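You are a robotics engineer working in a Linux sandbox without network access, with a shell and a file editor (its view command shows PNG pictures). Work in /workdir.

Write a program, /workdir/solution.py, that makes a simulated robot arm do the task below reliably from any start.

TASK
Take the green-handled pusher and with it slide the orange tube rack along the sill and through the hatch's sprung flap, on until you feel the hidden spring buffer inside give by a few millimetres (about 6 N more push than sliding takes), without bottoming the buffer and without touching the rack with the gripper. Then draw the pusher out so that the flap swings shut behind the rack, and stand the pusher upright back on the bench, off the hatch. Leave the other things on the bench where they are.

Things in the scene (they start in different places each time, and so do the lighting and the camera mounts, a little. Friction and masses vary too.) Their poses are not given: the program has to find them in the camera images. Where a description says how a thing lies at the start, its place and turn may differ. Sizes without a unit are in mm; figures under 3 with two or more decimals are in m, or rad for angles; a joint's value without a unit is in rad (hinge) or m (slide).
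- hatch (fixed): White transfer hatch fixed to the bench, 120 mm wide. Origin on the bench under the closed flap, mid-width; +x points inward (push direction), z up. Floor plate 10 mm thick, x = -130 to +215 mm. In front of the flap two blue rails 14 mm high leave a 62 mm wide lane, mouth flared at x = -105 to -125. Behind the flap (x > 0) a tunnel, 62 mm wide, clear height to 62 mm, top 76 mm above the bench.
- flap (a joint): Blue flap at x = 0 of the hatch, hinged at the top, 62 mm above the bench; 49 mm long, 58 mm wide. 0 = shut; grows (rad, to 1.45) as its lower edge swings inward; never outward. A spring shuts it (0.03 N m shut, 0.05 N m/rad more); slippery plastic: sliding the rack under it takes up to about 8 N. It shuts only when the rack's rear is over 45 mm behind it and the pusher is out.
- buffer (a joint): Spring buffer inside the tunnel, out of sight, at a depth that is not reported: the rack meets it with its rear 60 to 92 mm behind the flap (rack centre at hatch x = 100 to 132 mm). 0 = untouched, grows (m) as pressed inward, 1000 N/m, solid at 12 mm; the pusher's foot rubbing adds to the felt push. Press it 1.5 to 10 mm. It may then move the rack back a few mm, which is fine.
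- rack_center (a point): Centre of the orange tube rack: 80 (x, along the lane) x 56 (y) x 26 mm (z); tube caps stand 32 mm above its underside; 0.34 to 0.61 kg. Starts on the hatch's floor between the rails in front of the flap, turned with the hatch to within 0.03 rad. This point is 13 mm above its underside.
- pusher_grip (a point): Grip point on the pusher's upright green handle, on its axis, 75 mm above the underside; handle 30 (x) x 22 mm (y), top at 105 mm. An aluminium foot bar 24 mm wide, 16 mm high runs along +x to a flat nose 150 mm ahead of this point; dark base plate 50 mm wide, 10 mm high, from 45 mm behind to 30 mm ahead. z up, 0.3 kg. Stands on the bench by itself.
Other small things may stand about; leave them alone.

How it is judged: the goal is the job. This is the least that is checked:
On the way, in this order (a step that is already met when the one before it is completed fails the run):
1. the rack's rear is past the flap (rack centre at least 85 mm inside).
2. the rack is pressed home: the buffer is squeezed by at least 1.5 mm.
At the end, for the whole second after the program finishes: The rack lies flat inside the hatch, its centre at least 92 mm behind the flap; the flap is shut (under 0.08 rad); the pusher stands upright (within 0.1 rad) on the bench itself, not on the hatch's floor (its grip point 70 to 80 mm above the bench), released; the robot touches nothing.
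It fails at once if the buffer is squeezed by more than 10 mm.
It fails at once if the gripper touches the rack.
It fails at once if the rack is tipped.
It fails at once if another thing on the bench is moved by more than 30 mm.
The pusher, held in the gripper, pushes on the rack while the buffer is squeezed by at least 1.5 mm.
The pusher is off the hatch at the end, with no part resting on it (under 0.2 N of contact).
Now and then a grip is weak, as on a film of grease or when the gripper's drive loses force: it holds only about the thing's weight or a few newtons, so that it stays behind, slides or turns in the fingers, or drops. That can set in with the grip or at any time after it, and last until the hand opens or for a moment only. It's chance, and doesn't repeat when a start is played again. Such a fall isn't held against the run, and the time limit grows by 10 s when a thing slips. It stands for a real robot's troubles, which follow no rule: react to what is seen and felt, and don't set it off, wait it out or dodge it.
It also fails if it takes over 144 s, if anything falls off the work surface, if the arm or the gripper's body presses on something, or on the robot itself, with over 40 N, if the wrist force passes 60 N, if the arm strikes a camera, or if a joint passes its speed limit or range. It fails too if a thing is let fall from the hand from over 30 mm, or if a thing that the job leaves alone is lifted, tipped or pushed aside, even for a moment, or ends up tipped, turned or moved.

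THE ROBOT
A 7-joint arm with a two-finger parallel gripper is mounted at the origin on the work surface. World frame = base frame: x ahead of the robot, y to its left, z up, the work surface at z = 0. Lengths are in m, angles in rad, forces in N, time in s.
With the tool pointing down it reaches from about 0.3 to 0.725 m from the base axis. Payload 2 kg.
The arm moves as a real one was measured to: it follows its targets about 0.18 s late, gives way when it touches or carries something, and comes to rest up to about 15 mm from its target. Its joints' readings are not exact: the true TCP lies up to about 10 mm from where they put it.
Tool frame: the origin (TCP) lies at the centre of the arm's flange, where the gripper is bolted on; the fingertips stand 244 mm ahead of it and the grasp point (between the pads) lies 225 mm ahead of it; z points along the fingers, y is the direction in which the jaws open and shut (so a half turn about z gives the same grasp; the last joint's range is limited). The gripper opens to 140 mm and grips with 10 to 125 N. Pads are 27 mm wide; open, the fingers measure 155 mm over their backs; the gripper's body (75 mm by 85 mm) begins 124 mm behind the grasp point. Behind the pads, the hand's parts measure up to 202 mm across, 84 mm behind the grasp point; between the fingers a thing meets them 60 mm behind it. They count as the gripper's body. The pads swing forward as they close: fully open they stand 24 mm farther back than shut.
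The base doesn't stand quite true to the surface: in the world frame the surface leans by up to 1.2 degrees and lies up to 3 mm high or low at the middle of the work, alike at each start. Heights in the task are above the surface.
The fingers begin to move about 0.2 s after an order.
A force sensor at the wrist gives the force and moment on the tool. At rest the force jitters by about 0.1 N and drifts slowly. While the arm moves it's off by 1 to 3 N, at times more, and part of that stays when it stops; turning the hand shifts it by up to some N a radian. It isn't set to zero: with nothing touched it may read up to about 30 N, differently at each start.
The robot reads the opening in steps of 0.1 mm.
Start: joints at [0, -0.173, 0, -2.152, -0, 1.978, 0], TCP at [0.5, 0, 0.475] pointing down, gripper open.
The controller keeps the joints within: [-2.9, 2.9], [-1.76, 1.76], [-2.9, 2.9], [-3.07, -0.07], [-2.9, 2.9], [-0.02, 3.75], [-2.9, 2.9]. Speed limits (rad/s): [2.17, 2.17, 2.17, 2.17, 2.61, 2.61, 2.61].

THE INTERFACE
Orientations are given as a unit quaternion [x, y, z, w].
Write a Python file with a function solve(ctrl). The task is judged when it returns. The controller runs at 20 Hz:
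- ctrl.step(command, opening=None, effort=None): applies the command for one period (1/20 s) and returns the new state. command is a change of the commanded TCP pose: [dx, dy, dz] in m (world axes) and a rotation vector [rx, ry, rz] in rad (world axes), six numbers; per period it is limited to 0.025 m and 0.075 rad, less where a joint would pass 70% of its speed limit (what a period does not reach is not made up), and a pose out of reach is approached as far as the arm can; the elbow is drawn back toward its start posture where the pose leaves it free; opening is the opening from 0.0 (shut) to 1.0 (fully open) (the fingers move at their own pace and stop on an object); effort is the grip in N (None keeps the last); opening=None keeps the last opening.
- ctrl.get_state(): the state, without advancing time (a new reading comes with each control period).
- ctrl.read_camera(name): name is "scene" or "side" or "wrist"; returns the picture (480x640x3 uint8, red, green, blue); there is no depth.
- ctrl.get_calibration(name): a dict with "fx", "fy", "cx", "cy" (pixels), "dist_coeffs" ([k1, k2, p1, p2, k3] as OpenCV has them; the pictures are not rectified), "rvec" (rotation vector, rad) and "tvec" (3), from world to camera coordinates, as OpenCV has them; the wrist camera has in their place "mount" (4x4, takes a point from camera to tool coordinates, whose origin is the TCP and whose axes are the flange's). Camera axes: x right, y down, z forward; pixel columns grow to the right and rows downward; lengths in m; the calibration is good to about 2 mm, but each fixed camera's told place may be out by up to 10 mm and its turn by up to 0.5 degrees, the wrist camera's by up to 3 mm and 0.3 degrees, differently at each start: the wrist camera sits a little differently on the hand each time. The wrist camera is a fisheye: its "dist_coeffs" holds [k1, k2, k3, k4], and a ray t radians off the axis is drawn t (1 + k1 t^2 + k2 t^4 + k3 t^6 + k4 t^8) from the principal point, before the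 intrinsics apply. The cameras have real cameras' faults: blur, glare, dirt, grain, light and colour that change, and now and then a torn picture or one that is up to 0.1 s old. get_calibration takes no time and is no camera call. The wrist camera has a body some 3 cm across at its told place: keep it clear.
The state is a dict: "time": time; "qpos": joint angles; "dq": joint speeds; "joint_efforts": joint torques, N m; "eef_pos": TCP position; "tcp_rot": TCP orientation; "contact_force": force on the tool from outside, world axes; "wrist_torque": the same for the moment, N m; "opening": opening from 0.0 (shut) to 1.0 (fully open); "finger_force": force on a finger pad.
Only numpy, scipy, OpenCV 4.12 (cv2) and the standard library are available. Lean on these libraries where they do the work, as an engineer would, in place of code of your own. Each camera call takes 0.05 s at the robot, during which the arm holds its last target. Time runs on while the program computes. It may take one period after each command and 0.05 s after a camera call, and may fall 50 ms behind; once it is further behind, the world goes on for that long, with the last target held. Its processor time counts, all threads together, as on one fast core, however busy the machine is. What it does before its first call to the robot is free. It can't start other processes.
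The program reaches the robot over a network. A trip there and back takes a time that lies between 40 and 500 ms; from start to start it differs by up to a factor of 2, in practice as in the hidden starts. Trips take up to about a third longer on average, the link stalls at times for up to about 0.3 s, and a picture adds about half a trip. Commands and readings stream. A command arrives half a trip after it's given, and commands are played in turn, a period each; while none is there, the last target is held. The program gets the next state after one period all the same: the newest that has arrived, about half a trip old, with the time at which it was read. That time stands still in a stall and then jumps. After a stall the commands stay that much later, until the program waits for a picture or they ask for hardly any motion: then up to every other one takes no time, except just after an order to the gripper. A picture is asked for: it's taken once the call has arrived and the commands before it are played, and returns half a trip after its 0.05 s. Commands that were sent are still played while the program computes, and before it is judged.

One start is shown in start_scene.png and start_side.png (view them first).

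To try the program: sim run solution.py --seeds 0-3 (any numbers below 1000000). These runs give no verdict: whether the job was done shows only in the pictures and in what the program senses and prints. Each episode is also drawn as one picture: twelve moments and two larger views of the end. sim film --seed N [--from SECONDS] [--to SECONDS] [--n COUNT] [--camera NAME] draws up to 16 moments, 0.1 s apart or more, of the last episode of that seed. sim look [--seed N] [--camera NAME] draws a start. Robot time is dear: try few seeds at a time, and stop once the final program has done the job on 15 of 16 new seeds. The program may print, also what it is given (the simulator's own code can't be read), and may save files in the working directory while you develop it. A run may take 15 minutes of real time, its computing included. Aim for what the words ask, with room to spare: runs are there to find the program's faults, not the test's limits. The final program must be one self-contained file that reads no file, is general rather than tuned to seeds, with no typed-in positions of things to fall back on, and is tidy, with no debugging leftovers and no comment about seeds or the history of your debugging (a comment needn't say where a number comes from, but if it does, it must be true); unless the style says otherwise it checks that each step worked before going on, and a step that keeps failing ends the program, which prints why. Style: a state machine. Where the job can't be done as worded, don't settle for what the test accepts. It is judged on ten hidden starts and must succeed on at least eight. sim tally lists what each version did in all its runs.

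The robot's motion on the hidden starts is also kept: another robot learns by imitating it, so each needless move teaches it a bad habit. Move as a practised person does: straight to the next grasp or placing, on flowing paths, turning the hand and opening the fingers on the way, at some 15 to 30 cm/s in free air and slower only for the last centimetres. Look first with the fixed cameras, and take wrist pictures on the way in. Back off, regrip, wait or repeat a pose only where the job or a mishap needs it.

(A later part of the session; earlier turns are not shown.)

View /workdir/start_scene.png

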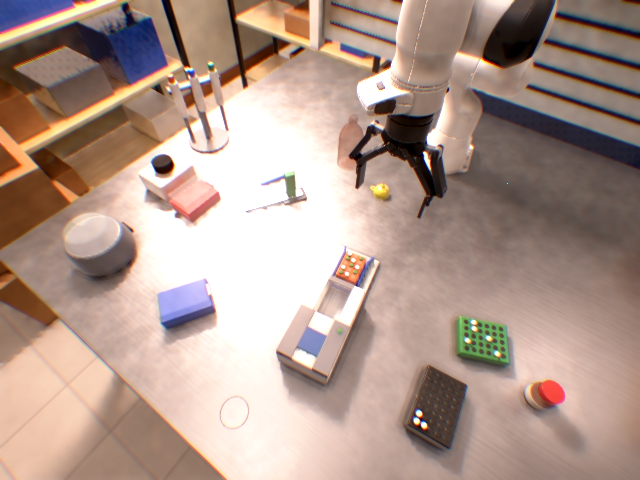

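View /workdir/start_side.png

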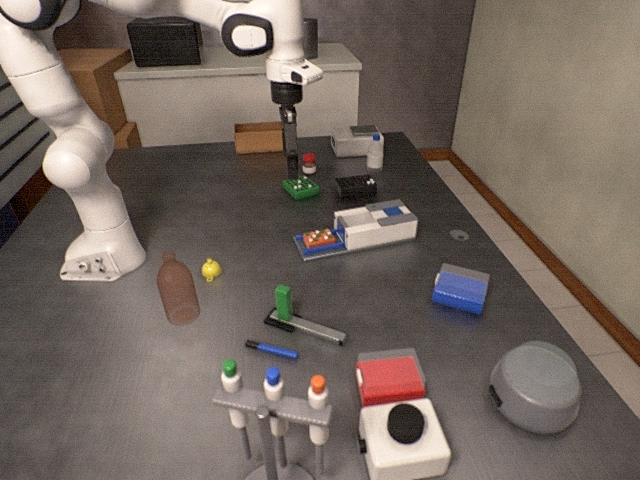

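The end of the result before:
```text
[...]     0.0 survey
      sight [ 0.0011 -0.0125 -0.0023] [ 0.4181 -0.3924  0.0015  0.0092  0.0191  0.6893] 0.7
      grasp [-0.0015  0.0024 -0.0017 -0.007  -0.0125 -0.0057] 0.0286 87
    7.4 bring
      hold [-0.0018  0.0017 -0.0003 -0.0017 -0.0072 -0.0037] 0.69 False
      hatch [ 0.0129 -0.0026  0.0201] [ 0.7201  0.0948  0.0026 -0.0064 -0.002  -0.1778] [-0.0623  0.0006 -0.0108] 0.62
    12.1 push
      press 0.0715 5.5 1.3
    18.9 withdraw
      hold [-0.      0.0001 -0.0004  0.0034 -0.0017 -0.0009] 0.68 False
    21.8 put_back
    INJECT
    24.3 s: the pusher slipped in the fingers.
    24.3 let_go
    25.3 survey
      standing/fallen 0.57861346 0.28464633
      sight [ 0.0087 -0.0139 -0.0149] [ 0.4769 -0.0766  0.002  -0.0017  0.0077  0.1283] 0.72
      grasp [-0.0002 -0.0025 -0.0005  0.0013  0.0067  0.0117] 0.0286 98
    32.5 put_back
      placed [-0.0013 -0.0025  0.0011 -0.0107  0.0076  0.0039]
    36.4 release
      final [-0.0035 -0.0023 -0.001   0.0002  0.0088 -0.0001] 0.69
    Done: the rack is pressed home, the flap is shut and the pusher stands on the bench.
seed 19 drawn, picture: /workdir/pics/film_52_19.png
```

```bash
cd /workdir; python3 - <<'E'
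import re
s=open('main.py').read()
s=s.replace("self.withdraw if self.pressed else self.bring","self.withdraw if self.pressed and self.in_lane() else self.bring")
s=s.replace("(self.lane(min(self.nose()[0], DEEPEST_BUFFER) - 10 * MM), 0.15), (self.lane(CLEAR_DEPTH), 0.12))","(self.lane(CLEAR_DEPTH), 0.13))")
s=s.replace("-25 * MM), 0.008","-18 * MM), 0.008").replace("GOOD_FIT = 0.42","GOOD_FIT = 0.38")
s=s.replace('''            low = norm(offset[:2]) < 30 * MM and offset[2] < 12 * MM
            if force - np.median(hanging[-15:]) > (0.8 if low else 4.0) * PUSHER_WEIGHT and norm(offset[:2]) < 30 * MM:
''','''            over_home = norm(offset[:2]) < 30 * MM
            low = over_home and offset[2] < 12 * MM
            # A pusher that has slid down in the fingers lands early, and harder.
            if over_home and force - np.median(hanging[-15:]) > (0.8 if low else 4.0) * PUSHER_WEIGHT:
''').replace('''            self.pusher = self.arm.hand @ self.held
            offset, force = difference(self.pusher, self.home)''','''            offset, force = difference(self.arm.hand @ self.held, self.home)''')
s=s.replace('''self.put_back)
        return self.release
''','''self.put_back)
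        return self.release  # a weak grip slides down the handle without feeling the bench
''')
s=re.sub(r'\n+(# -{20})',r'\n\n\n\1',s)
open('main.py','w').write(s)
E
grep -v '#D$' main.py > solution.py; awk 'length>120' solution.py; cat solution.py | head -420
```

```bash
cd /workdir; sleep 1; tail -n +421 solution.py
```

```text
    return agreed_pose(HATCH, views, spots, turned(pose((-RACK_START[0, 3], 0, 0)), PATTERN_YAWS[layer] + EITHER_WAY))[0]
    """Tries each guess at all level shifts within spans along and across its heading, and returns the best few poses."""
"""Slides a tube rack through a hatch with a hand-held pusher, presses it home and puts the pusher back.

The fixed cameras find the pusher and the hatch roughly; box models fitted to the
wrist pictures give the exact poses. The jaws close along the pusher's length, so
the push bears squarely on a pad and the wrist camera sees the foot and the lane.
"""
from collections import Counter, deque, namedtuple
from functools import cached_property

import cv2
import numpy as np
from numpy.linalg import inv, norm
from scipy.ndimage import map_coordinates
from scipy.signal import convolve
from scipy.spatial.transform import Rotation

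MM = 1e-3


# ---------------------------------------------------------------- poses


def pose(position=(0, 0, 0), rotvec=(0, 0, 0)):
    matrix = np.eye(4)
    matrix[:3, :3] = Rotation.from_rotvec(rotvec).as_matrix()
    matrix[:3, 3] = position
    return matrix


def level_pose(position, yaw):
    return pose(position, (0, 0, yaw))


def apply(matrix, points):
    return np.asarray(points) @ matrix[:3, :3].T + matrix[:3, 3]


def yaw_of(matrix):
    return np.arctan2(matrix[1, 0], matrix[0, 0])


def tilt_of(matrix):
    return np.arccos(np.clip(matrix[2, 2], -1, 1))


def wrap(angle):
    return (angle + np.pi) % (2 * np.pi) - np.pi


def difference(a, b):
    """Shift and turn, in world axes, that take pose b to pose a."""
    turn = Rotation.from_matrix(a[:3, :3] @ b[:3, :3].T).as_rotvec()
    return np.r_[a[:3, 3] - b[:3, 3], turn]


def moved(matrix, change):
    """The pose after a shift and a turn about its own origin, in world axes."""
    result = pose(matrix[:3, 3] + change[:3], change[3:])
    result[:3, :3] = result[:3, :3] @ matrix[:3, :3]
    return result


# ---------------------------------------------------------------- pictures

LIGHT, GREEN, BLUE, ORANGE, DARK = range(5)
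PLAN_CORNER, PLAN_CELL, PLAN_CELLS = np.array([0.2, -0.6]), 4 * MM, (170, 300)  # the bench within reach


class View:
    """One picture with the pose and optics of the camera that took it."""

    def __init__(self, image, calibration, tool=None):
        self.image = image
        self.matrix = np.array([[calibration["fx"], 0, calibration["cx"]],
                                [0, calibration["fy"], calibration["cy"]], [0, 0, 1]])
        self.distortion = np.array(calibration["dist_coeffs"], float)
        self.fisheye = "mount" in calibration
        if self.fisheye:
            self.pose = tool @ np.array(calibration["mount"])
        else:
            self.pose = inv(pose(calibration["tvec"], np.array(calibration["rvec"])))
        self.centre = self.pose[:3, 3]
        self.clear = np.zeros(image.shape[:2], np.uint8)
        self.clear[4:-4, 4:-4] = 1
        rgb = cv2.GaussianBlur(image.astype(np.float32), (0, 0), 0.8)
        bench = rgb[120:400:4, 140:500:4].reshape(-1, 3) + 1
        tint = np.median(bench / bench.mean(axis=1, keepdims=True), axis=0)
        r, g, b = cv2.split(rgb / tint)
        # Indexed by LIGHT, GREEN, BLUE and ORANGE.
        self.maps = [(r + g + b) / 3 + 12, g - (r + b) / 2, b - np.maximum(r, g), r - np.maximum(g, b)]

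    def project(self, points):
        local = apply(inv(self.pose), np.reshape(points, (-1, 3)))[:, None]
        lens = cv2.fisheye if self.fisheye else cv2
        pixels = lens.projectPoints(local, np.zeros(3), np.zeros(3), self.matrix, self.distortion)[0]
        return pixels.reshape(np.shape(points)[:-1] + (2,))

    def rays(self, pixels):
        lens = cv2.fisheye if self.fisheye else cv2
        flat = lens.undistortPoints(np.reshape(pixels, (-1, 1, 2)).astype(float), self.matrix, self.distortion)
        rays = np.c_[flat[:, 0], np.ones(len(flat))] @ self.pose[:3, :3].T
        return rays / norm(rays, axis=1, keepdims=True)

    def sample(self, channel, pixels):
        return map_coordinates(self.maps[channel], [pixels[..., 1], pixels[..., 0]], order=1, mode="nearest")

    def shows(self, pixels):
        return map_coordinates(self.clear, pixels.T[::-1], order=0) > 0

    def hide(self, points):
        """Leaves the part of the picture that these points span out of later fits."""
        hull = cv2.convexHull(self.project(points).astype(np.int32))
        cv2.fillConvexPoly(self.clear, hull, 0)
        cv2.polylines(self.clear, [hull], True, 0, 7)

    @cached_property
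    def gradients(self):
        """For each map, its broadly smoothed x and y slopes relative to the brightness."""
        scale = self.clear / cv2.GaussianBlur(self.maps[LIGHT], (0, 0), 2)
        smooth = [cv2.GaussianBlur(values, (0, 0), 1.3) for values in self.maps]
        return [[cv2.Sobel(values, -1, dx, 1 - dx, scale=0.25) * scale for dx in (1, 0)] for values in smooth]

    def plan(self, colour, height):
        """Strength of a colour on a level plane, as a map of PLAN_CELLS."""
        to_plane = np.array([[PLAN_CELL, 0, PLAN_CORNER[0]], [0, PLAN_CELL, PLAN_CORNER[1]],
                             [0, 0, height], [0, 0, 1]])
        lookup = cv2.initUndistortRectifyMap(self.matrix, self.distortion, inv(inv(self.pose)[:3] @ to_plane),
                                             np.eye(3), PLAN_CELLS, cv2.CV_32FC1)
        return cv2.remap(self.maps[colour] / self.maps[LIGHT], *lookup, cv2.INTER_LINEAR)


# ---------------------------------------------------------------- shapes

# For each edge point: the map that shows it best, and whether that map rises (1)
# or falls (-1) along the normal, or may do either (0).
Edges = namedtuple("Edges", "points pixels normals channels senses")


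def box(colour, x, y, z):
    """A box given by its extents in mm, as (pose, half sizes, colour)."""
    low, high = np.sort([x, y, z]).T * MM
    return pose((low + high) / 2), (high - low) / 2, colour


class Shape:
    """A rigid thing made of coloured boxes, with sample points along its edges."""

    def __init__(self, boxes, density=2.0, screens=()):
        """Screens are boxes that hide edges but have none of their own."""
        solids = [*boxes, *screens]
        self.to_box = np.array([inv(frame) for frame, _, _ in solids])
        self.halves = np.array([half for _, half, _ in solids])
        self.colours = np.array([colour for _, _, colour in solids])
        points, directions = [], []
        for frame, half, _ in boxes:
            for axis in range(3):
                count = max(1, round(density * np.sqrt(2 * half[axis] / MM)))  # short edges need a say too
                along = (2 * np.arange(count) + 1) / count - 1
                for corner in ((1, 1), (1, -1), (-1, 1), (-1, -1)):
                    unit = np.roll(np.c_[along, np.tile(corner, (count, 1))], axis, axis=1)
                    points.append(apply(frame, unit * half))
                    directions.append(np.tile(frame[:3, axis], (count, 1)))
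        self.points, self.directions = np.vstack(points), np.vstack(directions)

    def cast(self, origin, rays, shrink=0.0):
        """Distance to, and colour of, the first box that each ray meets."""
        start = (self.to_box[:, :3, :3] @ origin + self.to_box[:, :3, 3])[:, :, None]
        step = self.to_box[:, :3, :3] @ rays.T + 1e-12
        reach = (self.halves[:, :, None] - shrink) / np.abs(step)
        enter, leave = (-start / step - reach).max(axis=1), (-start / step + reach).min(axis=1)
        enter[enter > leave] = np.inf
        distance = enter.min(axis=0)
        return distance, np.where(np.isfinite(distance), self.colours[enter.argmin(axis=0)], LIGHT)

    def edges(self, view, place):
        """The edge points that a camera sees when the shape is at the given place."""
        origin = apply(inv(place), view.centre)
        sights = self.points - origin
        broadside = norm(np.cross(self.directions, sights), axis=1) / norm(sights, axis=1) > 0.55
        thinned = broadside | (np.arange(len(sights)) % 3 == 0)
        visible = thinned & (self.cast(origin, sights, 0.2 * MM)[0] > 1)
        points = self.points[visible]
        pixels = view.project(apply(place, points))
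        along = view.project(apply(place, points + MM * self.directions[visible])) - pixels
        normals = along[:, ::-1] * (1, -1) / (norm(along, axis=1, keepdims=True) + 1e-9)
        behind, ahead = (self.cast(origin, view.rays(pixels + side * normals) @ place[:3, :3])[1] for side in (-1, 1))
        channels, senses = np.full(len(points), LIGHT), 1 * (behind == DARK) - (ahead == DARK)
        for colour in (ORANGE, BLUE, GREEN):
            sense = 1 * (ahead == colour) - (behind == colour)
            channels[sense != 0], senses[sense != 0] = colour, sense[sense != 0]
        shown = view.shows(pixels)
        return Edges(*(values[shown] for values in (points, pixels, normals, channels, senses)))


def edge_response(view, edges, offsets):
    """How much the picture looks like each expected edge, at offsets along its normal."""
    across = np.r_[offsets[0] - 1, offsets, offsets[-1] + 1]
    lines = edges.pixels[:, None] + edges.normals[:, None] * across[:, None]
    values = view.sample(LIGHT, lines)
    brightness = values.mean(axis=1, keepdims=True)
    for colour in (ORANGE, BLUE, GREEN):
        values[edges.channels == colour] = view.sample(colour, lines[edges.channels == colour])
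    return agreement((values[:, 2:] - values[:, :-2]) / brightness, edges)


def agreement(slopes, edges):
    senses = edges.senses[:, None].astype(slopes.dtype)
    return np.where(senses == 0, np.abs(slopes), np.maximum(senses * slopes, 0))


def edge_score(shape, view, place):
    """Mean edge strength, 0 to 1, along the shape's outline."""
    strengths = edge_response(view, shape.edges(view, place), np.arange(-1, 2)).max(axis=1)
    return np.tanh(strengths / 0.2).sum() / max(len(strengths), 20)


def fit(shape, view, guess, slack, reaches):
    """Pulls the shape's edges onto those in the picture.

    slack is the doubt about the guess (shift and turn in its own axes); reaches
    are the search widths in pixels, one for each round.
    """
    def changed(amounts):
        return guess @ pose(*np.split(amounts * slack, 2))

    change = np.zeros(6)
    for reach in reaches:
        offsets = np.arange(-reach, reach + 1)
        edges = shape.edges(view, changed(change))
        points, pixels, normals = edges[:3]
        if len(points) < 10:
            break
        response = edge_response(view, edges, offsets)
        before, here, after = response[:, :-2], response[:, 1:-1], response[:, 2:]
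        merit = np.sqrt(here) * (here >= before) * (here > after) * np.exp(-(offsets[1:-1] / reach) ** 2)
        best = np.arange(len(points)), merit.argmax(axis=1)
        bend = np.maximum(2 * here[best] - before[best] - after[best], 1e-6)
        shift = offsets[1:-1][best[1]] + (after[best] - before[best]) / (2 * bend)
        good = (merit[best] > 0) & (here[best] > 0.04)
        nudged = np.array([apply(changed(change + 0.01 * axis), points) for axis in np.eye(6)])
        jacobian = np.sum((view.project(nudged) - pixels) * normals, axis=2).T[good] / 0.01
        targets = shift[good] + jacobian @ change
        for scale in np.geomspace(reach, max(reach / 5, 1.0), 6):
            weighted = jacobian.T * 0.3 / (1 + ((jacobian @ change - targets) / scale) ** 2)
            change = np.linalg.solve(weighted @ jacobian + np.eye(6), weighted @ targets)
    return changed(change)


def bench_slack(place):
    """The slack for a thing that can only shift and turn on the bench."""
    vertical = np.abs(place[2, :3])
    return 1e-4 + np.r_[0.01 * (1 - vertical), 0.08 * vertical]


def hatch_boxes():
    boxes = [box(LIGHT, (-130, 215), (-60, 60), (0, 10)),
             box(LIGHT, (0, 215), (-31, 31), (68, 76)),
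             box(BLUE, (-1.5, 1.5), (-29, 29), (15, 61))]
    for side in (-1, 1):
        flare = level_pose(np.array([-114, 38.5 * side, 17]) * MM, -0.4 * side)
        boxes += [box(LIGHT, (-2, 215), (31 * side, 60 * side), (10, 76)),
                  box(BLUE, (-105, -2), (31 * side, 39 * side), (10, 24)),
                  (flare, np.array([10.5, 4, 7]) * MM, BLUE)]
    return boxes


# The handle's corners are rounded, so its outline is a little under its full size.
PUSHER_BOXES = [box(GREEN, (-14.2, 14.2), (-9.9, 9.9), (16, 104.5)),
                box(LIGHT, (-35.3, 150), (-12, 12), (0.5, 16)),
                box(DARK, (-45, 30), (-25, 25), (0, 10))]
PUSHER = Shape(PUSHER_BOXES)
PUSHER_OUTLINE = Shape(PUSHER_BOXES, density=1.0)
FOOT = Shape(PUSHER_BOXES[1:2])
FALLEN_ROLL = 1.63  # of the pusher lying on its side
RACK = Shape([box(ORANGE, (-40, 40), (-28, 28), (-13, 13))])
RACK_START = pose(np.array([-55, 0, 23]) * MM)  # the middle of the lane, where searches for the rack begin
RACK_IN_LANE = [(RACK_START, RACK.halves[0], ORANGE)]
HATCH = Shape(hatch_boxes() + RACK_IN_LANE)
HATCH_ALONE = Shape(hatch_boxes(), screens=RACK_IN_LANE)


# ---------------------------------------------------------------- search with the fixed cameras

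PATTERN_YAWS = np.radians(np.arange(0, 180, 15))
EITHER_WAY = np.radians(np.r_[-15:16:3, 165:196:3])  # headings to try around a pattern's yaw


def common_peak(scores):
    """The best spot in one stack of plans per camera, allowing for the cameras' disagreement.

    Returns the mean score there, the layer, and each camera's own idea of the spot.
    """
    slack = 3
    kernel = np.ones((2 * slack + 1,) * 2)
    total = np.mean([[cv2.dilate(plan, kernel) + 0.01 * plan for plan in stack] for stack in scores], axis=0)
    layer, row, column = np.unravel_index(total.argmax(), total.shape)
    near = np.zeros(total.shape[1:], np.uint8)
    cv2.circle(near, (column, row), 2 * slack, 1, -1)
    cells = np.array([cv2.minMaxLoc(stack[layer], near)[3] for stack in scores])
    return total.max(), layer, PLAN_CORNER + PLAN_CELL * cells


def likeness(plan, half_length, inner, outer):
    """Normalised correlation of a plan with a pair of stripes (sizes in mm) at each of PATTERN_YAWS."""
    x, y = np.meshgrid(*[np.arange(-17, 18) * PLAN_CELL / MM] * 2)
    plan = np.tanh(plan.clip(0) / 0.15)
    energy = cv2.boxFilter(plan ** 2, -1, x.shape, normalize=False) + 5
    layers = []
    for yaw in PATTERN_YAWS:
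        along, across = np.abs(x * np.cos(yaw) + y * np.sin(yaw)), np.abs(y * np.cos(yaw) - x * np.sin(yaw))
        pattern = ((along < half_length) & (inner <= across) & (across < outer)).astype(np.float32)
        layers.append(cv2.filter2D(plan, -1, pattern).clip(0) / np.sqrt(energy * pattern.sum()))
    return np.array(layers)


def agreed_pose(shape, views, spots, attitudes):
    """Picks the attitude whose edges show best at the cameras' spots, and fits it in each picture.

    Returns the fits' mean, weighted by how well they fit, and the mean score.
    """
    origins = [pose((*spot, 0)) for spot in spots]
    attitude = max(attitudes, key=lambda attitude: sum(edge_score(shape, view, origin @ attitude)
                                                       for view, origin in zip(views, origins)))
    fits = [fit(shape, view, origin @ attitude, bench_slack(attitude), (4, 3, 2))
            for view, origin in zip(views, origins)]
    scores = np.array([edge_score(shape, view, place) for view, place in zip(views, fits)])
    change = np.average([difference(place, fits[0]) for place in fits], axis=0, weights=scores ** 3 + 1e-9)
    return moved(fits[0], change), scores.mean()


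def turned(attitude, yaws):
    return [level_pose((0, 0, 0), yaw) @ attitude for yaw in yaws]


def find_standing_pusher(views):
    """Looks for a slim green post, then for the foot's heading. Returns the pose, or None, and the score."""
    posts = []
    for view in views:
        slices = [cv2.morphologyEx(cv2.GaussianBlur(view.plan(GREEN, z * MM), (0, 0), 1.5),
                                   cv2.MORPH_TOPHAT, np.ones((13, 13))) for z in (25, 45, 65, 85, 100)]
        posts.append([np.tanh(np.min(slices, axis=0) / 0.12)])
    score, _, spots = common_peak(posts)
    if score < 0.3:
        return None, 0.0
    return agreed_pose(PUSHER_OUTLINE, views, spots, turned(pose(), np.radians(np.arange(0, 360, 5))))


def find_fallen_pusher(views):
    """Looks for a green bar lying on the bench, then for the foot. Returns the pose, or None, and the score."""
    score, layer, spots = common_peak([likeness(view.plan(GREEN, 22 * MM), 45, 0, 16) for view in views])
    if score < 0.35:
        return None, 0.0
    yaws = PATTERN_YAWS[layer] + np.pi / 2 + EITHER_WAY
    lying = [pose((0, 0, 20 * MM), (side * FALLEN_ROLL, 0, 0)) @ pose((0, 0, -60 * MM)) for side in (-1, 1)]
    return agreed_pose(PUSHER_OUTLINE, views, spots, turned(lying[0], yaws) + turned(lying[1], yaws))


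def find_hatch(views):
    """Looks for the orange rack between blue rails, then for the hatch around it. None if there is none."""
    score, layer, spots = common_peak([np.sqrt(likeness(view.plan(ORANGE, 30 * MM), 40, 0, 28)
                                               * likeness(view.plan(BLUE, 20 * MM), 55, 29, 41)) for view in views])
    if score < 0.35:
        return None
    return agreed_pose(HATCH, views, spots, turned(pose((-RACK_START[0, 3], 0, 0)), PATTERN_YAWS[layer] + EITHER_WAY))[0]


# ---------------------------------------------------------------- measuring with the wrist camera


def best_fit(shape, view, guesses, slack, reaches):
    """The best of the fits from several guesses, the earliest in a near tie, and its score."""
    fits = [fit(shape, view, guess, slack, reaches) for guess in guesses]
    scores = np.array([edge_score(shape, view, place) for place in fits])
    best = np.argmax(scores > scores.max() - 0.02)
    return fits[best], scores[best]


def search(shape, view, guesses, spans, count):
    """Tries each guess at all level shifts within spans along and across its heading, and returns the best few poses."""
    shifts = np.stack(np.meshgrid(*[np.arange(-span, span + MM, 2.5 * MM) for span in spans])).reshape(2, -1)
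    trials = []
    for guess in guesses:
        edges = shape.edges(view, guess)
        if len(edges.points) < 10:
            continue
        axes = level_pose((0, 0, 0), yaw_of(guess))[:3, :2]
        flow = np.stack([view.project(apply(guess, edges.points) + MM * axis) - edges.pixels
                         for axis in axes.T], axis=2) / MM
        columns, rows = (edges.pixels[:, :, None] + flow @ shifts).astype(np.float32).swapaxes(0, 1)
        slopes = np.zeros_like(rows)
        for channel in np.unique(edges.channels):
            own = edges.channels == channel
            for gradient, normal in zip(view.gradients[channel], edges.normals[own].T):
                slopes[own] += cv2.remap(gradient, columns[own], rows[own], cv2.INTER_NEAREST) * normal[:, None]
        scores = np.tanh(agreement(slopes, edges) / 0.1).mean(axis=0)
        trials.append((scores.max(), pose(axes @ shifts[:, scores.argmax()]) @ guess))
    return [place for _, place in sorted(trials, key=lambda trial: -trial[0])[:count]] or guesses[:1]


def headings(place, span):
    return [moved(place, (0, 0, 0, 0, 0, turn)) for turn in np.arange(-span, span + 0.01, 0.025)]


def is_fallen(pusher):
    return tilt_of(pusher) > np.pi / 4


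def measure_pusher(view, rough, disturbed):
    """The free pusher's pose and the score. A disturbed one may lean with its foot on something."""
    if is_fallen(rough):
        guesses = search(PUSHER_OUTLINE, view, headings(rough, 0.15), (0.045, 0.045), 4)
        return best_fit(PUSHER, view, guesses, bench_slack(rough), (8, 8, 5, 3))
    span, pitches, tilt = (0.4, (0, -0.1, -0.22), 0.05) if disturbed else (0.15, (0,), 0.015)
    guesses = [level @ pose(rotvec=(0, pitch, 0)) for level in headings(rough, span) for pitch in pitches]
    guesses = search(PUSHER_OUTLINE, view, guesses, (0.045, 0.045), 2 + 2 * len(pitches))
    return best_fit(PUSHER, view, guesses, (0.006, 0.006, 0.008, tilt, tilt, 0.04), (8, 8, 5, 3))


def measure_held_pusher(view, expected):
    """The held pusher's pose and the score. It may have slid between the pads."""
```

```text
    guesses = [expected @ pose((0, 0, -drop * MM)) for drop in range(0, 50, 8)]
    guesses = search(PUSHER_OUTLINE, view, guesses, (0.005, 0.015), 2)
    return best_fit(PUSHER, view, [expected] + guesses, (0.003, 0.005, 0.004, 0.03, 0.006, 0.01), (12, 8, 5, 3))


def measure_hatch(view, rough):
    """The hatch's pose, the rack's pose in it, and the score."""
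    guesses = search(HATCH_ALONE, view, headings(rough, 0.125), (0.05, 0.04), 4)
    hatch, score = best_fit(HATCH_ALONE, view, guesses, (0.006, 0.005, 0.005, 0.012, 0.007, 0.03), (8, 6, 4, 3))
    guess, = search(RACK, view, [hatch @ RACK_START], (0.02, 0.0025), 1)
    rack = fit(RACK, view, guess, (0.004, 0.003, 1e-4, 1e-4, 1e-4, 0.03), (5, 3))
    return hatch, inv(hatch) @ rack, score


def flap_is_shut(view, hatch):
    """Whether the foot of the doorway shows the flap's blue, judged against the rails and the bare floor."""
    def blueness(xs, ys, zs):
        points = np.array([(x, side * y, z) for x in xs for y in ys for z in zs for side in (-1, 1)]) * MM
        pixels = view.project(apply(hatch, points))
        return np.median(view.sample(BLUE, pixels) / view.sample(LIGHT, pixels))

    floor = blueness((-15, -25, -35), (20, 24), (10,))
    rails = blueness((-15, -25, -35), (34, 36), (24,))
    doorway = blueness((-1.5,), (18, 21, 24), (24, 28, 32))
    return doorway - floor > 0.25 * (rails - floor)


# ---------------------------------------------------------------- the arm

PERIOD = 0.05
FAST, LIFT_SPEED = 0.25, 0.2  # m/s in free air
TURN_RATE, TILT_RATE = 1.15, 0.5  # rad/s
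MAX_WIDTH = 140 * MM
GRASP_HEIGHT = 68 * MM  # of the grasp point above the pusher's underside
# The hand frame has z up and its origin where the underside of the held pusher is.
HAND = pose((0, 0, 0.225 + GRASP_HEIGHT), (np.pi, 0, 0))

# Modified Denavit-Hartenberg links (a, d, alpha in quarter turns) and a rough
# model of how the arm yields, used to lead its targets against friction and load.
LINKS = [(0, 0.333, 0), (0, 0, -1), (0, 0.316, 1), (0.0825, 0, 1), (-0.0825, 0.384, -1), (0, 0, 1), (0.088, 0.107, 1)]
JOINT_STIFFNESS = np.diag([40, 30, 50, 25, 35, 25, 10])
TOOL_STIFFNESS = np.diag([750, 750, 750, 15, 15, 15])
JOINT_FRICTION = np.array([0.5, 1.0, 0.3, 1.3, 0.0, 0.25, 0.4])


def tool_jacobian(joints):
    frames = [np.eye(4)]
    for (a, d, alpha), angle in zip(LINKS, joints):
        frames.append(frames[-1] @ pose((a, 0, 0), (alpha * np.pi / 2, 0, 0)) @ level_pose((0, 0, d), angle))
    axes, origins = np.array(frames)[1:, :3, 2], np.array(frames)[1:, :3, 3]
    return np.c_[np.cross(axes, origins[-1] - origins), axes].T


def to_vector(matrix):
    return np.r_[matrix[:3, 3], Rotation.from_matrix(matrix[:3, :3]).as_euler("xyz")]


def from_vector(vector):
    return pose(vector[:3], Rotation.from_euler("xyz", vector[3:]).as_rotvec())


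def raised(matrix, height):
    return pose((0, 0, height)) @ matrix


class Arm:
    """Streams smooth hand paths and trims out the compliant arm's tracking error."""

    def __init__(self, ctrl):
        self.ctrl = ctrl
        self.state = ctrl.get_state()
        self.commanded = self.tool
        self.target = self.hand
        self.lag = 14  # periods from a command to its effect in the readings
        self.past_targets = deque([self.target] * 30, maxlen=30)
        self.forces = deque([self.state["contact_force"]], maxlen=3)
        self.joint_senses = np.zeros(7)
        self.lead = np.zeros(6)
        self.trim = np.zeros(6)
        self.load = 0.0
        self.finger_order = {}

    @property
    def tool(self):
        return pose(self.state["eef_pos"], Rotation.from_quat(self.state["tcp_rot"]).as_rotvec())

    @property
    def hand(self):
        return self.tool @ HAND

    @property
    def width(self):
        return self.state["opening"] * MAX_WIDTH

    @property
    def force(self):
        return np.mean(self.forces, axis=0)

    def set_fingers(self, width, effort=None):
        self.finger_order = {"opening": width / MAX_WIDTH, "effort": effort}

    def correct(self, gain, yielding=None):
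        """Moves the trim against the tracking error, except along a direction of contact."""
        then = [self.past_targets[-self.lag + offset] for offset in range(-3, 4)]
        scale, hand = np.repeat([1, 0.2], 3), self.hand
        error = min((difference(target, hand) for target in then), key=lambda e: norm(e * scale))
        speed = norm(difference(then[-1], then[0]) * scale) / (6 * PERIOD)
        # The wrist sticks in roll about the line from the base: a trim there would only wind up.
        outward = np.r_[hand[:2, 3], 0] / norm(hand[:2, 3])
        error[3:] -= outward * (error[3:] @ outward)
        if yielding is not None:
            error[:3] -= yielding * (error[:3] @ yielding)
        limit = np.repeat([0.025, 0.08], 3)
        self.trim = np.clip(self.trim + gain * error / (1 + (speed / 0.1) ** 4), -limit, limit)

    def step(self, target, yielding=None):
        jacobian = tool_jacobian(self.state["qpos"])
        joint_steps = np.linalg.pinv(jacobian) @ difference(target @ inv(HAND), self.target @ inv(HAND))
        self.joint_senses = np.clip(self.joint_senses + joint_steps / 0.004, -1, 1)
        torques = JOINT_FRICTION * self.joint_senses + jacobian[2] * self.load
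        stiffness = JOINT_STIFFNESS + jacobian.T @ TOOL_STIFFNESS @ jacobian
        self.lead += 0.3 * (jacobian @ np.linalg.solve(stiffness, torques) - self.lead)
        self.correct(0.8 * PERIOD, yielding)
        self.target = target
        self.past_targets.append(target)
        command = difference(moved(moved(target, self.trim) @ inv(HAND), self.lead), self.commanded)
        command /= max(1, norm(command[:3]) / 0.02, norm(command[3:]) / 0.07)
        self.commanded = moved(self.commanded, command)
        self.state = self.ctrl.step(command, **self.finger_order)
        self.finger_order = {}
        self.forces.append(self.state["contact_force"])

    def path(self, *legs):
        """One target per period along legs of (hand pose, speed), with the corners rounded."""
        start = here = to_vector(self.target)
        steps = []
        for place, speed in legs:
            change = to_vector(place) - here
            duration = max(norm(change[:3]) / speed, norm(change[3:5]) / TILT_RATE, abs(change[5]) / TURN_RATE)
            count = int(duration / PERIOD) + 1
            steps += [change / count] * count
            here = here + change
        window = np.hanning(12)[1:-1, None]
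        return [from_vector(vector) for vector in start + np.cumsum(convolve(steps, window / window.sum()), axis=0)]

    def follow(self, targets, yielding=None):
        for target in targets:
            self.step(target, yielding)

    def move(self, *legs):
        self.follow(self.path(*legs))

    def wait_for(self, condition, yielding=None, timeout=1.6):
        """Holds still until the condition is met. False if it is not met in time."""
        for _ in range(round(timeout / PERIOD)):
            self.step(self.target, yielding)
            if condition():
                return True
        return False

    def picture(self, camera):
        image = self.ctrl.read_camera(camera)
        self.state = self.ctrl.get_state()
        self.past_targets.extend([self.target] * self.past_targets.maxlen)
        self.forces.extend([self.state["contact_force"]] * self.forces.maxlen)
        gap = difference(self.commanded, self.tool)
        if norm(gap[:3]) > 0.04 or norm(gap[3:]) > 0.12:  # the controller has cut some commands short
            self.commanded, self.trim = self.tool, np.zeros(6)
        return View(image, self.ctrl.get_calibration(camera), self.tool)

    def fixed_views(self):
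        """Pictures from both fixed cameras. The second one's duration tells the link's delay."""
        scene = self.picture("scene")
        start = self.state["time"]
        side = self.picture("side")
        trip = (self.state["time"] - start - PERIOD) / 1.5
        self.lag = round((np.clip(trip, 0.04, 0.55) + 0.26) / PERIOD)
        return [scene, side]

    def wrist_view(self):
        self.follow([self.target] * 5)  # lets the lagging arm come to rest
        view = self.picture("wrist")
        self.correct(0.5)
        return view


# ---------------------------------------------------------------- the job

UP = np.array([0.0, 0.0, 1.0])
NOSE = 150 * MM  # ahead of the handle
HANDLE_WIDTH, OPEN_WIDTH = 30 * MM, 70 * MM
GRIP_FORCE, PUSHER_WEIGHT = 100.0, 3.0
ABOVE_HANDLE = 80 * MM  # rise that takes the fingertips clear of the handle
# Heights of the pusher's underside above the bench.
CARRY_HEIGHT, MOUTH_HEIGHT, LANE_HEIGHT, FLOOR_HEIGHT = 90 * MM, 45 * MM, 20 * MM, 10 * MM
# Depths of the pusher's nose along the hatch's x axis.
MOUTH_DEPTH, CLEAR_DEPTH, PAST_FLAP_DEPTH = -112 * MM, -50 * MM, 42 * MM
NEAREST_BUFFER, DEEPEST_BUFFER = 60 * MM, 92 * MM
SLIDE_SPEED, FEEL_SPEED = 0.07, 0.015
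PRESS_FORCE = 4.0  # the commands under way by then add the rest of about 6 N
JAM_FORCE = 14.0
GOOD_FIT = 0.38
MAX_VISITS = 6


class Slipped(Exception):
    """The pusher is no longer firmly seated in the fingers."""


def turn_to_lane(pusher, lane):
    """The turn that lines the pusher up; near a half turn, the way in which its nose trails."""
    turn = wrap(yaw_of(lane) - yaw_of(pusher))
    nose_leads = turn * pusher[:2, 1] @ (lane[:2, 3] - pusher[:2, 3]) > 0
    return turn - np.copysign(2 * np.pi, turn) if abs(turn) > 2.9 and nose_leads else turn


class Job:
    """The state machine. Each state is a method that returns the next state, or None at the end.

    survey -> approach -> sight -> grasp -> bring -> align -> push -> withdraw -> put_back -> release
    A slip or a jam leads to let_go, to stand_up if the pusher has fallen over, and through a new
    grasp back to where the job had got.
    """

    def __init__(self, ctrl):
        self.arm = Arm(ctrl)
        self.hatch = None
        self.pusher = None  # where it last stood
        self.home = None  # where it stood at the start
        self.seat = None  # its intended pose in the hand
        self.held = None  # its measured pose in the hand
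        self.loose = False  # the fingers have given way since the last grasp
        self.rack_rear = None  # its depth in the hatch
        self.free_force = None  # the wrist's reading with the pusher touching nothing
        self.felt = []  # (depth, force) while sliding the rack
        self.entered = self.pressed = self.flap_shut = False
        self.trouble = None

    def run(self):
        state, visits = self.survey, Counter()
        while state:
            visits[state] += 1
            if visits[state] > MAX_VISITS:
                print(f"Giving up after {MAX_VISITS} tries at '{state.__name__}': {self.trouble}.")
                return
            try:
                state = state()
            except Slipped:
                state = self.after("the pusher slipped in the fingers", self.let_go)

    def after(self, trouble, state):
        """Reports a trouble and passes on the state that deals with it."""
        print(f"{self.arm.state['time']:.1f} s: {trouble}.")
        self.trouble = trouble
        return state

    # States

    def survey(self):
        here = self.arm.target
        if here[2, 3] < CARRY_HEIGHT - 20 * MM:
            self.arm.move((level_pose((*here[:2, 3], CARRY_HEIGHT), yaw_of(here)), LIFT_SPEED))
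        views = self.arm.fixed_views()
        self.pusher, score = find_standing_pusher(views)
        if self.home is None:
            self.hatch = find_hatch(views)
        else:
            fallen, fallen_score = find_fallen_pusher(views)
            if fallen_score > score:
                self.pusher = fallen
        if self.pusher is None or self.hatch is None:
            return self.after("the fixed cameras do not show both the pusher and the hatch", self.survey)
        if self.home is None:
            turn = turn_to_lane(self.pusher, self.lane(MOUTH_DEPTH))
            self.seat = level_pose((0, 0, 0), np.copysign(np.pi / 2, -turn))
        return self.approach

    def approach(self):
        self.arm.set_fingers(OPEN_WIDTH)
        handle = apply(self.pusher, (0, 0, GRASP_HEIGHT))
        self.arm.move((level_pose((*handle[:2], ABOVE_HANDLE), yaw_of(self.pusher)) @ inv(self.seat), FAST))
        return self.sight

    def sight(self):
        view = self.arm.wrist_view()
        seen, score = measure_pusher(view, self.pusher, disturbed=self.home is not None)
        if score < GOOD_FIT:
            return self.after("the wrist camera does not show the pusher where expected", self.survey)
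        self.pusher = seen
        if self.home is None:
            self.home = seen
        return self.after("the pusher lies on its side", self.stand_up) if is_fallen(seen) else self.grasp

    def grasp(self):
        arm = self.arm
        goal = self.pusher @ inv(self.seat)
        height = max(arm.target[2, 3] - goal[2, 3], 0)
        arm.move((goal @ pose((0, 0, 0.6 * height)), 0.16), (goal @ pose((0, 0, 0.2 * height)), 0.16), (goal, 0.07))
        arm.set_fingers(0, GRIP_FORCE)
        closed = arm.wait_for(self.grip_is_firm)
        offset = to_vector(inv(arm.hand @ self.seat) @ self.pusher)
        if not closed or abs(offset[1]) > 10 * MM:
            self.open_fingers()
            return self.after("the fingers did not close firmly and squarely on the handle", self.sight)
        # The pads centre and square the handle; it keeps its side offset, its height and its roll.
        self.held = self.seat @ from_vector(offset * (0, 1, 1, 1, 0, 0))
        self.loose = False
        arm.load = PUSHER_WEIGHT
        if self.flap_shut:
            return self.put_back
        return self.withdraw if self.pressed and self.in_lane() else self.bring

    def bring(self):
        if self.in_lane():
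            self.carry((self.lane(min(self.nose()[0], PAST_FLAP_DEPTH) - 5 * MM), SLIDE_SPEED))
        else:
            self.carry((self.lifted(), LIFT_SPEED), (self.lane(MOUTH_DEPTH, CARRY_HEIGHT), FAST),
                       (self.lane(MOUTH_DEPTH, MOUTH_HEIGHT), 0.12))
        return self.align

    def align(self):
        view = self.arm.wrist_view()
        self.check_hold(view)
        if not self.entered:
            view.hide(apply(self.arm.hand @ self.held, FOOT.points))
            hatch, rack, score = measure_hatch(view, self.hatch)
            if score < GOOD_FIT:
                return self.after("the wrist camera does not show the hatch where expected", self.align)
            self.hatch, self.rack_rear = hatch, rack[0, 3] - RACK.halves[0, 0]
            self.free_force = self.arm.force
        return self.push

    def push(self):
        """Slides the rack in and feels for the buffer. The targets run on past it, as the arm yields."""
        self.entered = True
        slow_from = NEAREST_BUFFER - 5 * MM
        touch = min(self.rack_rear, slow_from)
        behind = min(touch - 10 * MM, self.nose()[0] + 15 * MM)
        path = self.pusher_path((self.lane(behind), SLIDE_SPEED), (self.lane(touch), SLIDE_SPEED / 2),
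                                (self.lane(slow_from), SLIDE_SPEED), (self.lane(DEEPEST_BUFFER + 60 * MM), FEEL_SPEED))
        light_trim = self.arm.trim
        for target in path:
            self.step_holding(target, yielding=self.hatch[:3, 0])
            depth, force = self.nose()[0], (self.free_force - self.arm.force) @ self.hatch[:3, 0]
            if self.loose or force > JAM_FORCE or depth > DEEPEST_BUFFER + 12 * MM:
                break
            if force < 0.75 * PRESS_FORCE:
                light_trim = self.arm.trim
            if self.feels_buffer(depth, force):
                self.arm.trim = light_trim  # the trim against the buffer's load would rear the nose on the way out
                self.pressed = True
                return self.withdraw
        self.carry((self.lane(self.nose()[0] - 10 * MM), 0.15))
        return self.after("the grip gave way in the push" if self.loose else "the push did not find the buffer",
                          self.let_go)

    def withdraw(self):
        self.carry((self.lane(CLEAR_DEPTH), 0.13))
        view = self.arm.wrist_view()
        self.check_hold(view)
        self.flap_shut = flap_is_shut(view, self.hatch)
        if not self.flap_shut:
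            self.pressed = False
            return self.after("the flap has not shut behind the rack", self.push)
        return self.put_back

    def put_back(self):
        """Takes the pusher to where it stood at the start and lowers it until the bench bears it."""
        path = self.pusher_path((self.lifted(), LIFT_SPEED), (raised(self.home, CARRY_HEIGHT), FAST),
                                (raised(self.home, 12 * MM), 0.15), (raised(self.home, -4 * MM), 0.035),
                                (raised(self.home, -18 * MM), 0.008))
        hanging = [self.arm.force[2]]
        for target in path:
            self.step_holding(target, yielding=UP)
            offset, force = difference(self.arm.hand @ self.held, self.home), self.arm.force[2]
            over_home = norm(offset[:2]) < 30 * MM
            low = over_home and offset[2] < 12 * MM
            # A pusher that has slid down in the fingers lands early, and harder.
            if over_home and force - np.median(hanging[-15:]) > (0.8 if low else 4.0) * PUSHER_WEIGHT:
                return self.release
            if not low:
                hanging.append(force)
        if offset[2] > 0:
            return self.after("the pusher did not come down to the bench", self.put_back)
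        return self.release  # a weak grip slides down the handle without feeling the bench

    def release(self):
        if not self.open_fingers():
            return self.after("the fingers did not open", self.release)
        self.arm.move((raised(self.arm.target, self.home[2, 3] + ABOVE_HANDLE - self.arm.target[2, 3]), LIFT_SPEED))
        view = self.arm.wrist_view()
        self.pusher, score = measure_pusher(view, self.home, disturbed=True)
        if score < GOOD_FIT:
            return self.after("the wrist camera does not show the pusher where it was put", self.survey)
        x, y, _ = apply(inv(self.hatch) @ self.pusher, PUSHER.points).T
        if tilt_of(self.pusher) > 0.08 or np.any((x > -130 * MM) & (np.abs(y) < 60 * MM)):
            return self.after("the pusher does not stand upright and off the hatch", self.grasp)
        print("Done: the rack is pressed home, the flap is shut and the pusher stands on the bench.")
        return None

    def let_go(self):
        """Sets down a pusher that is still between the fingers, and opens them for a new grasp."""
        arm = self.arm
        if arm.width > HANDLE_WIDTH / 2:
            here = arm.target @ self.held
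            self.pusher = level_pose((*here[:2, 3], self.hatch[2, 3] + FLOOR_HEIGHT * self.in_lane()), yaw_of(here))
            arm.follow(self.pusher_path((self.pusher, 0.06)), yielding=UP)
        between_fingers = arm.width > HANDLE_WIDTH / 2
        if not self.open_fingers():
            return self.after("the fingers did not open", self.let_go)
        return self.sight if between_fingers else self.survey

    def stand_up(self):
        """Takes the fallen pusher's handle with the hand aslant and tips it up over its base plate's edge."""
        arm, side = self.arm, np.sign(self.pusher[2, 1])
        slant = pose((0, 4 * side * MM, GRASP_HEIGHT), (-side, 0, 0)) @ pose((0, 0, -GRASP_HEIGHT))
        self.held = self.seat @ inv(slant)
        arm.follow(self.pusher_path((raised(self.pusher, 50 * MM), FAST), (self.pusher, 0.05)))
        arm.set_fingers(0, GRIP_FORCE)
        if arm.wait_for(lambda: arm.state["finger_force"] > GRIP_FORCE / 4) and arm.width > HANDLE_WIDTH / 2:
            edge = pose((0, -25 * side * MM, 0))
            pivot = level_pose((self.pusher @ edge)[:3, 3], yaw_of(self.pusher))
            arc = [pivot @ pose((0, 0, 3 * MM), (roll * side, 0, 0)) @ inv(edge) for roll in np.linspace(1.5, 0.15, 6)]
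            arm.follow(self.pusher_path(*[(place, 0.1) for place in arc]))
            self.pusher = pivot @ inv(edge)
        self.open_fingers()
        arm.move((raised(arm.target, 40 * MM), LIFT_SPEED))
        return self.approach

    # Geometry

    def lane(self, depth, height=LANE_HEIGHT):
        """The pusher's pose in line with the lane, its nose at the given depth."""
        return self.hatch @ pose((depth - NOSE, 0, height))

    def lifted(self):
        """The held pusher, level, at carrying height straight above where it is."""
        here = self.arm.target @ self.held
        return level_pose((*here[:2, 3], CARRY_HEIGHT), yaw_of(here))

    def nose(self):
        """The held pusher's nose in the hatch's frame."""
        return apply(inv(self.hatch) @ self.arm.hand @ self.held, (NOSE, 0, 0))

    def in_lane(self):
        depth, aside, _ = self.nose()
        return self.entered and MOUTH_DEPTH < depth < self.rack_rear + 8 * MM and abs(aside) < 30 * MM

    # Holding and feeling

    def grip_is_firm(self):
        return abs(self.arm.width - HANDLE_WIDTH) < 4 * MM and self.arm.state["finger_force"] > GRIP_FORCE / 4

    def step_holding(self, target, yielding=None):
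        self.arm.step(target, yielding)
        if self.arm.width < HANDLE_WIDTH / 2:
            raise Slipped
        self.loose = self.loose or not self.grip_is_firm()

    def pusher_path(self, *legs):
        """The hand's targets for legs of (pusher pose, speed)."""
        return self.arm.path(*[(place @ inv(self.held), speed) for place, speed in legs])

    def carry(self, *legs):
        for target in self.pusher_path(*legs):
            self.step_holding(target)

    def check_hold(self, view):
        """Measures the pusher's pose in the hand, and raises Slipped if the grip cannot be trusted."""
        expected = self.arm.hand @ self.held
        seen, score = measure_held_pusher(view, expected)
        if score < GOOD_FIT:
            raise Slipped
        self.held = inv(self.arm.hand) @ seen
        shift = difference(seen, expected)
        if self.loose or not self.grip_is_firm() or np.any(np.abs(shift) > (0.01, 0.01, 0.007, 0.06, 0.06, 0.06)):
            raise Slipped

    def feels_buffer(self, depth, force):
        """Notes the push, and tells whether it has risen steeply over that of the last stretch of sliding."""
        if depth > max(PAST_FLAP_DEPTH, self.rack_rear - 2 * MM):
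            self.felt.append((depth, force))
        self.rack_rear = max(self.rack_rear, depth)
        sliding = [push for place, push in self.felt if 6 * MM < depth - place < 16 * MM]
        return len(sliding) > 0 and depth > NEAREST_BUFFER - 3 * MM and force - np.median(sliding) > PRESS_FORCE

    def open_fingers(self):
        self.arm.load = 0.0
        self.arm.set_fingers(OPEN_WIDTH)
        return self.arm.wait_for(lambda: self.arm.width > HANDLE_WIDTH + 15 * MM, yielding=UP)


def solve(ctrl):
    cv2.setNumThreads(1)
    Job(ctrl).run()
```

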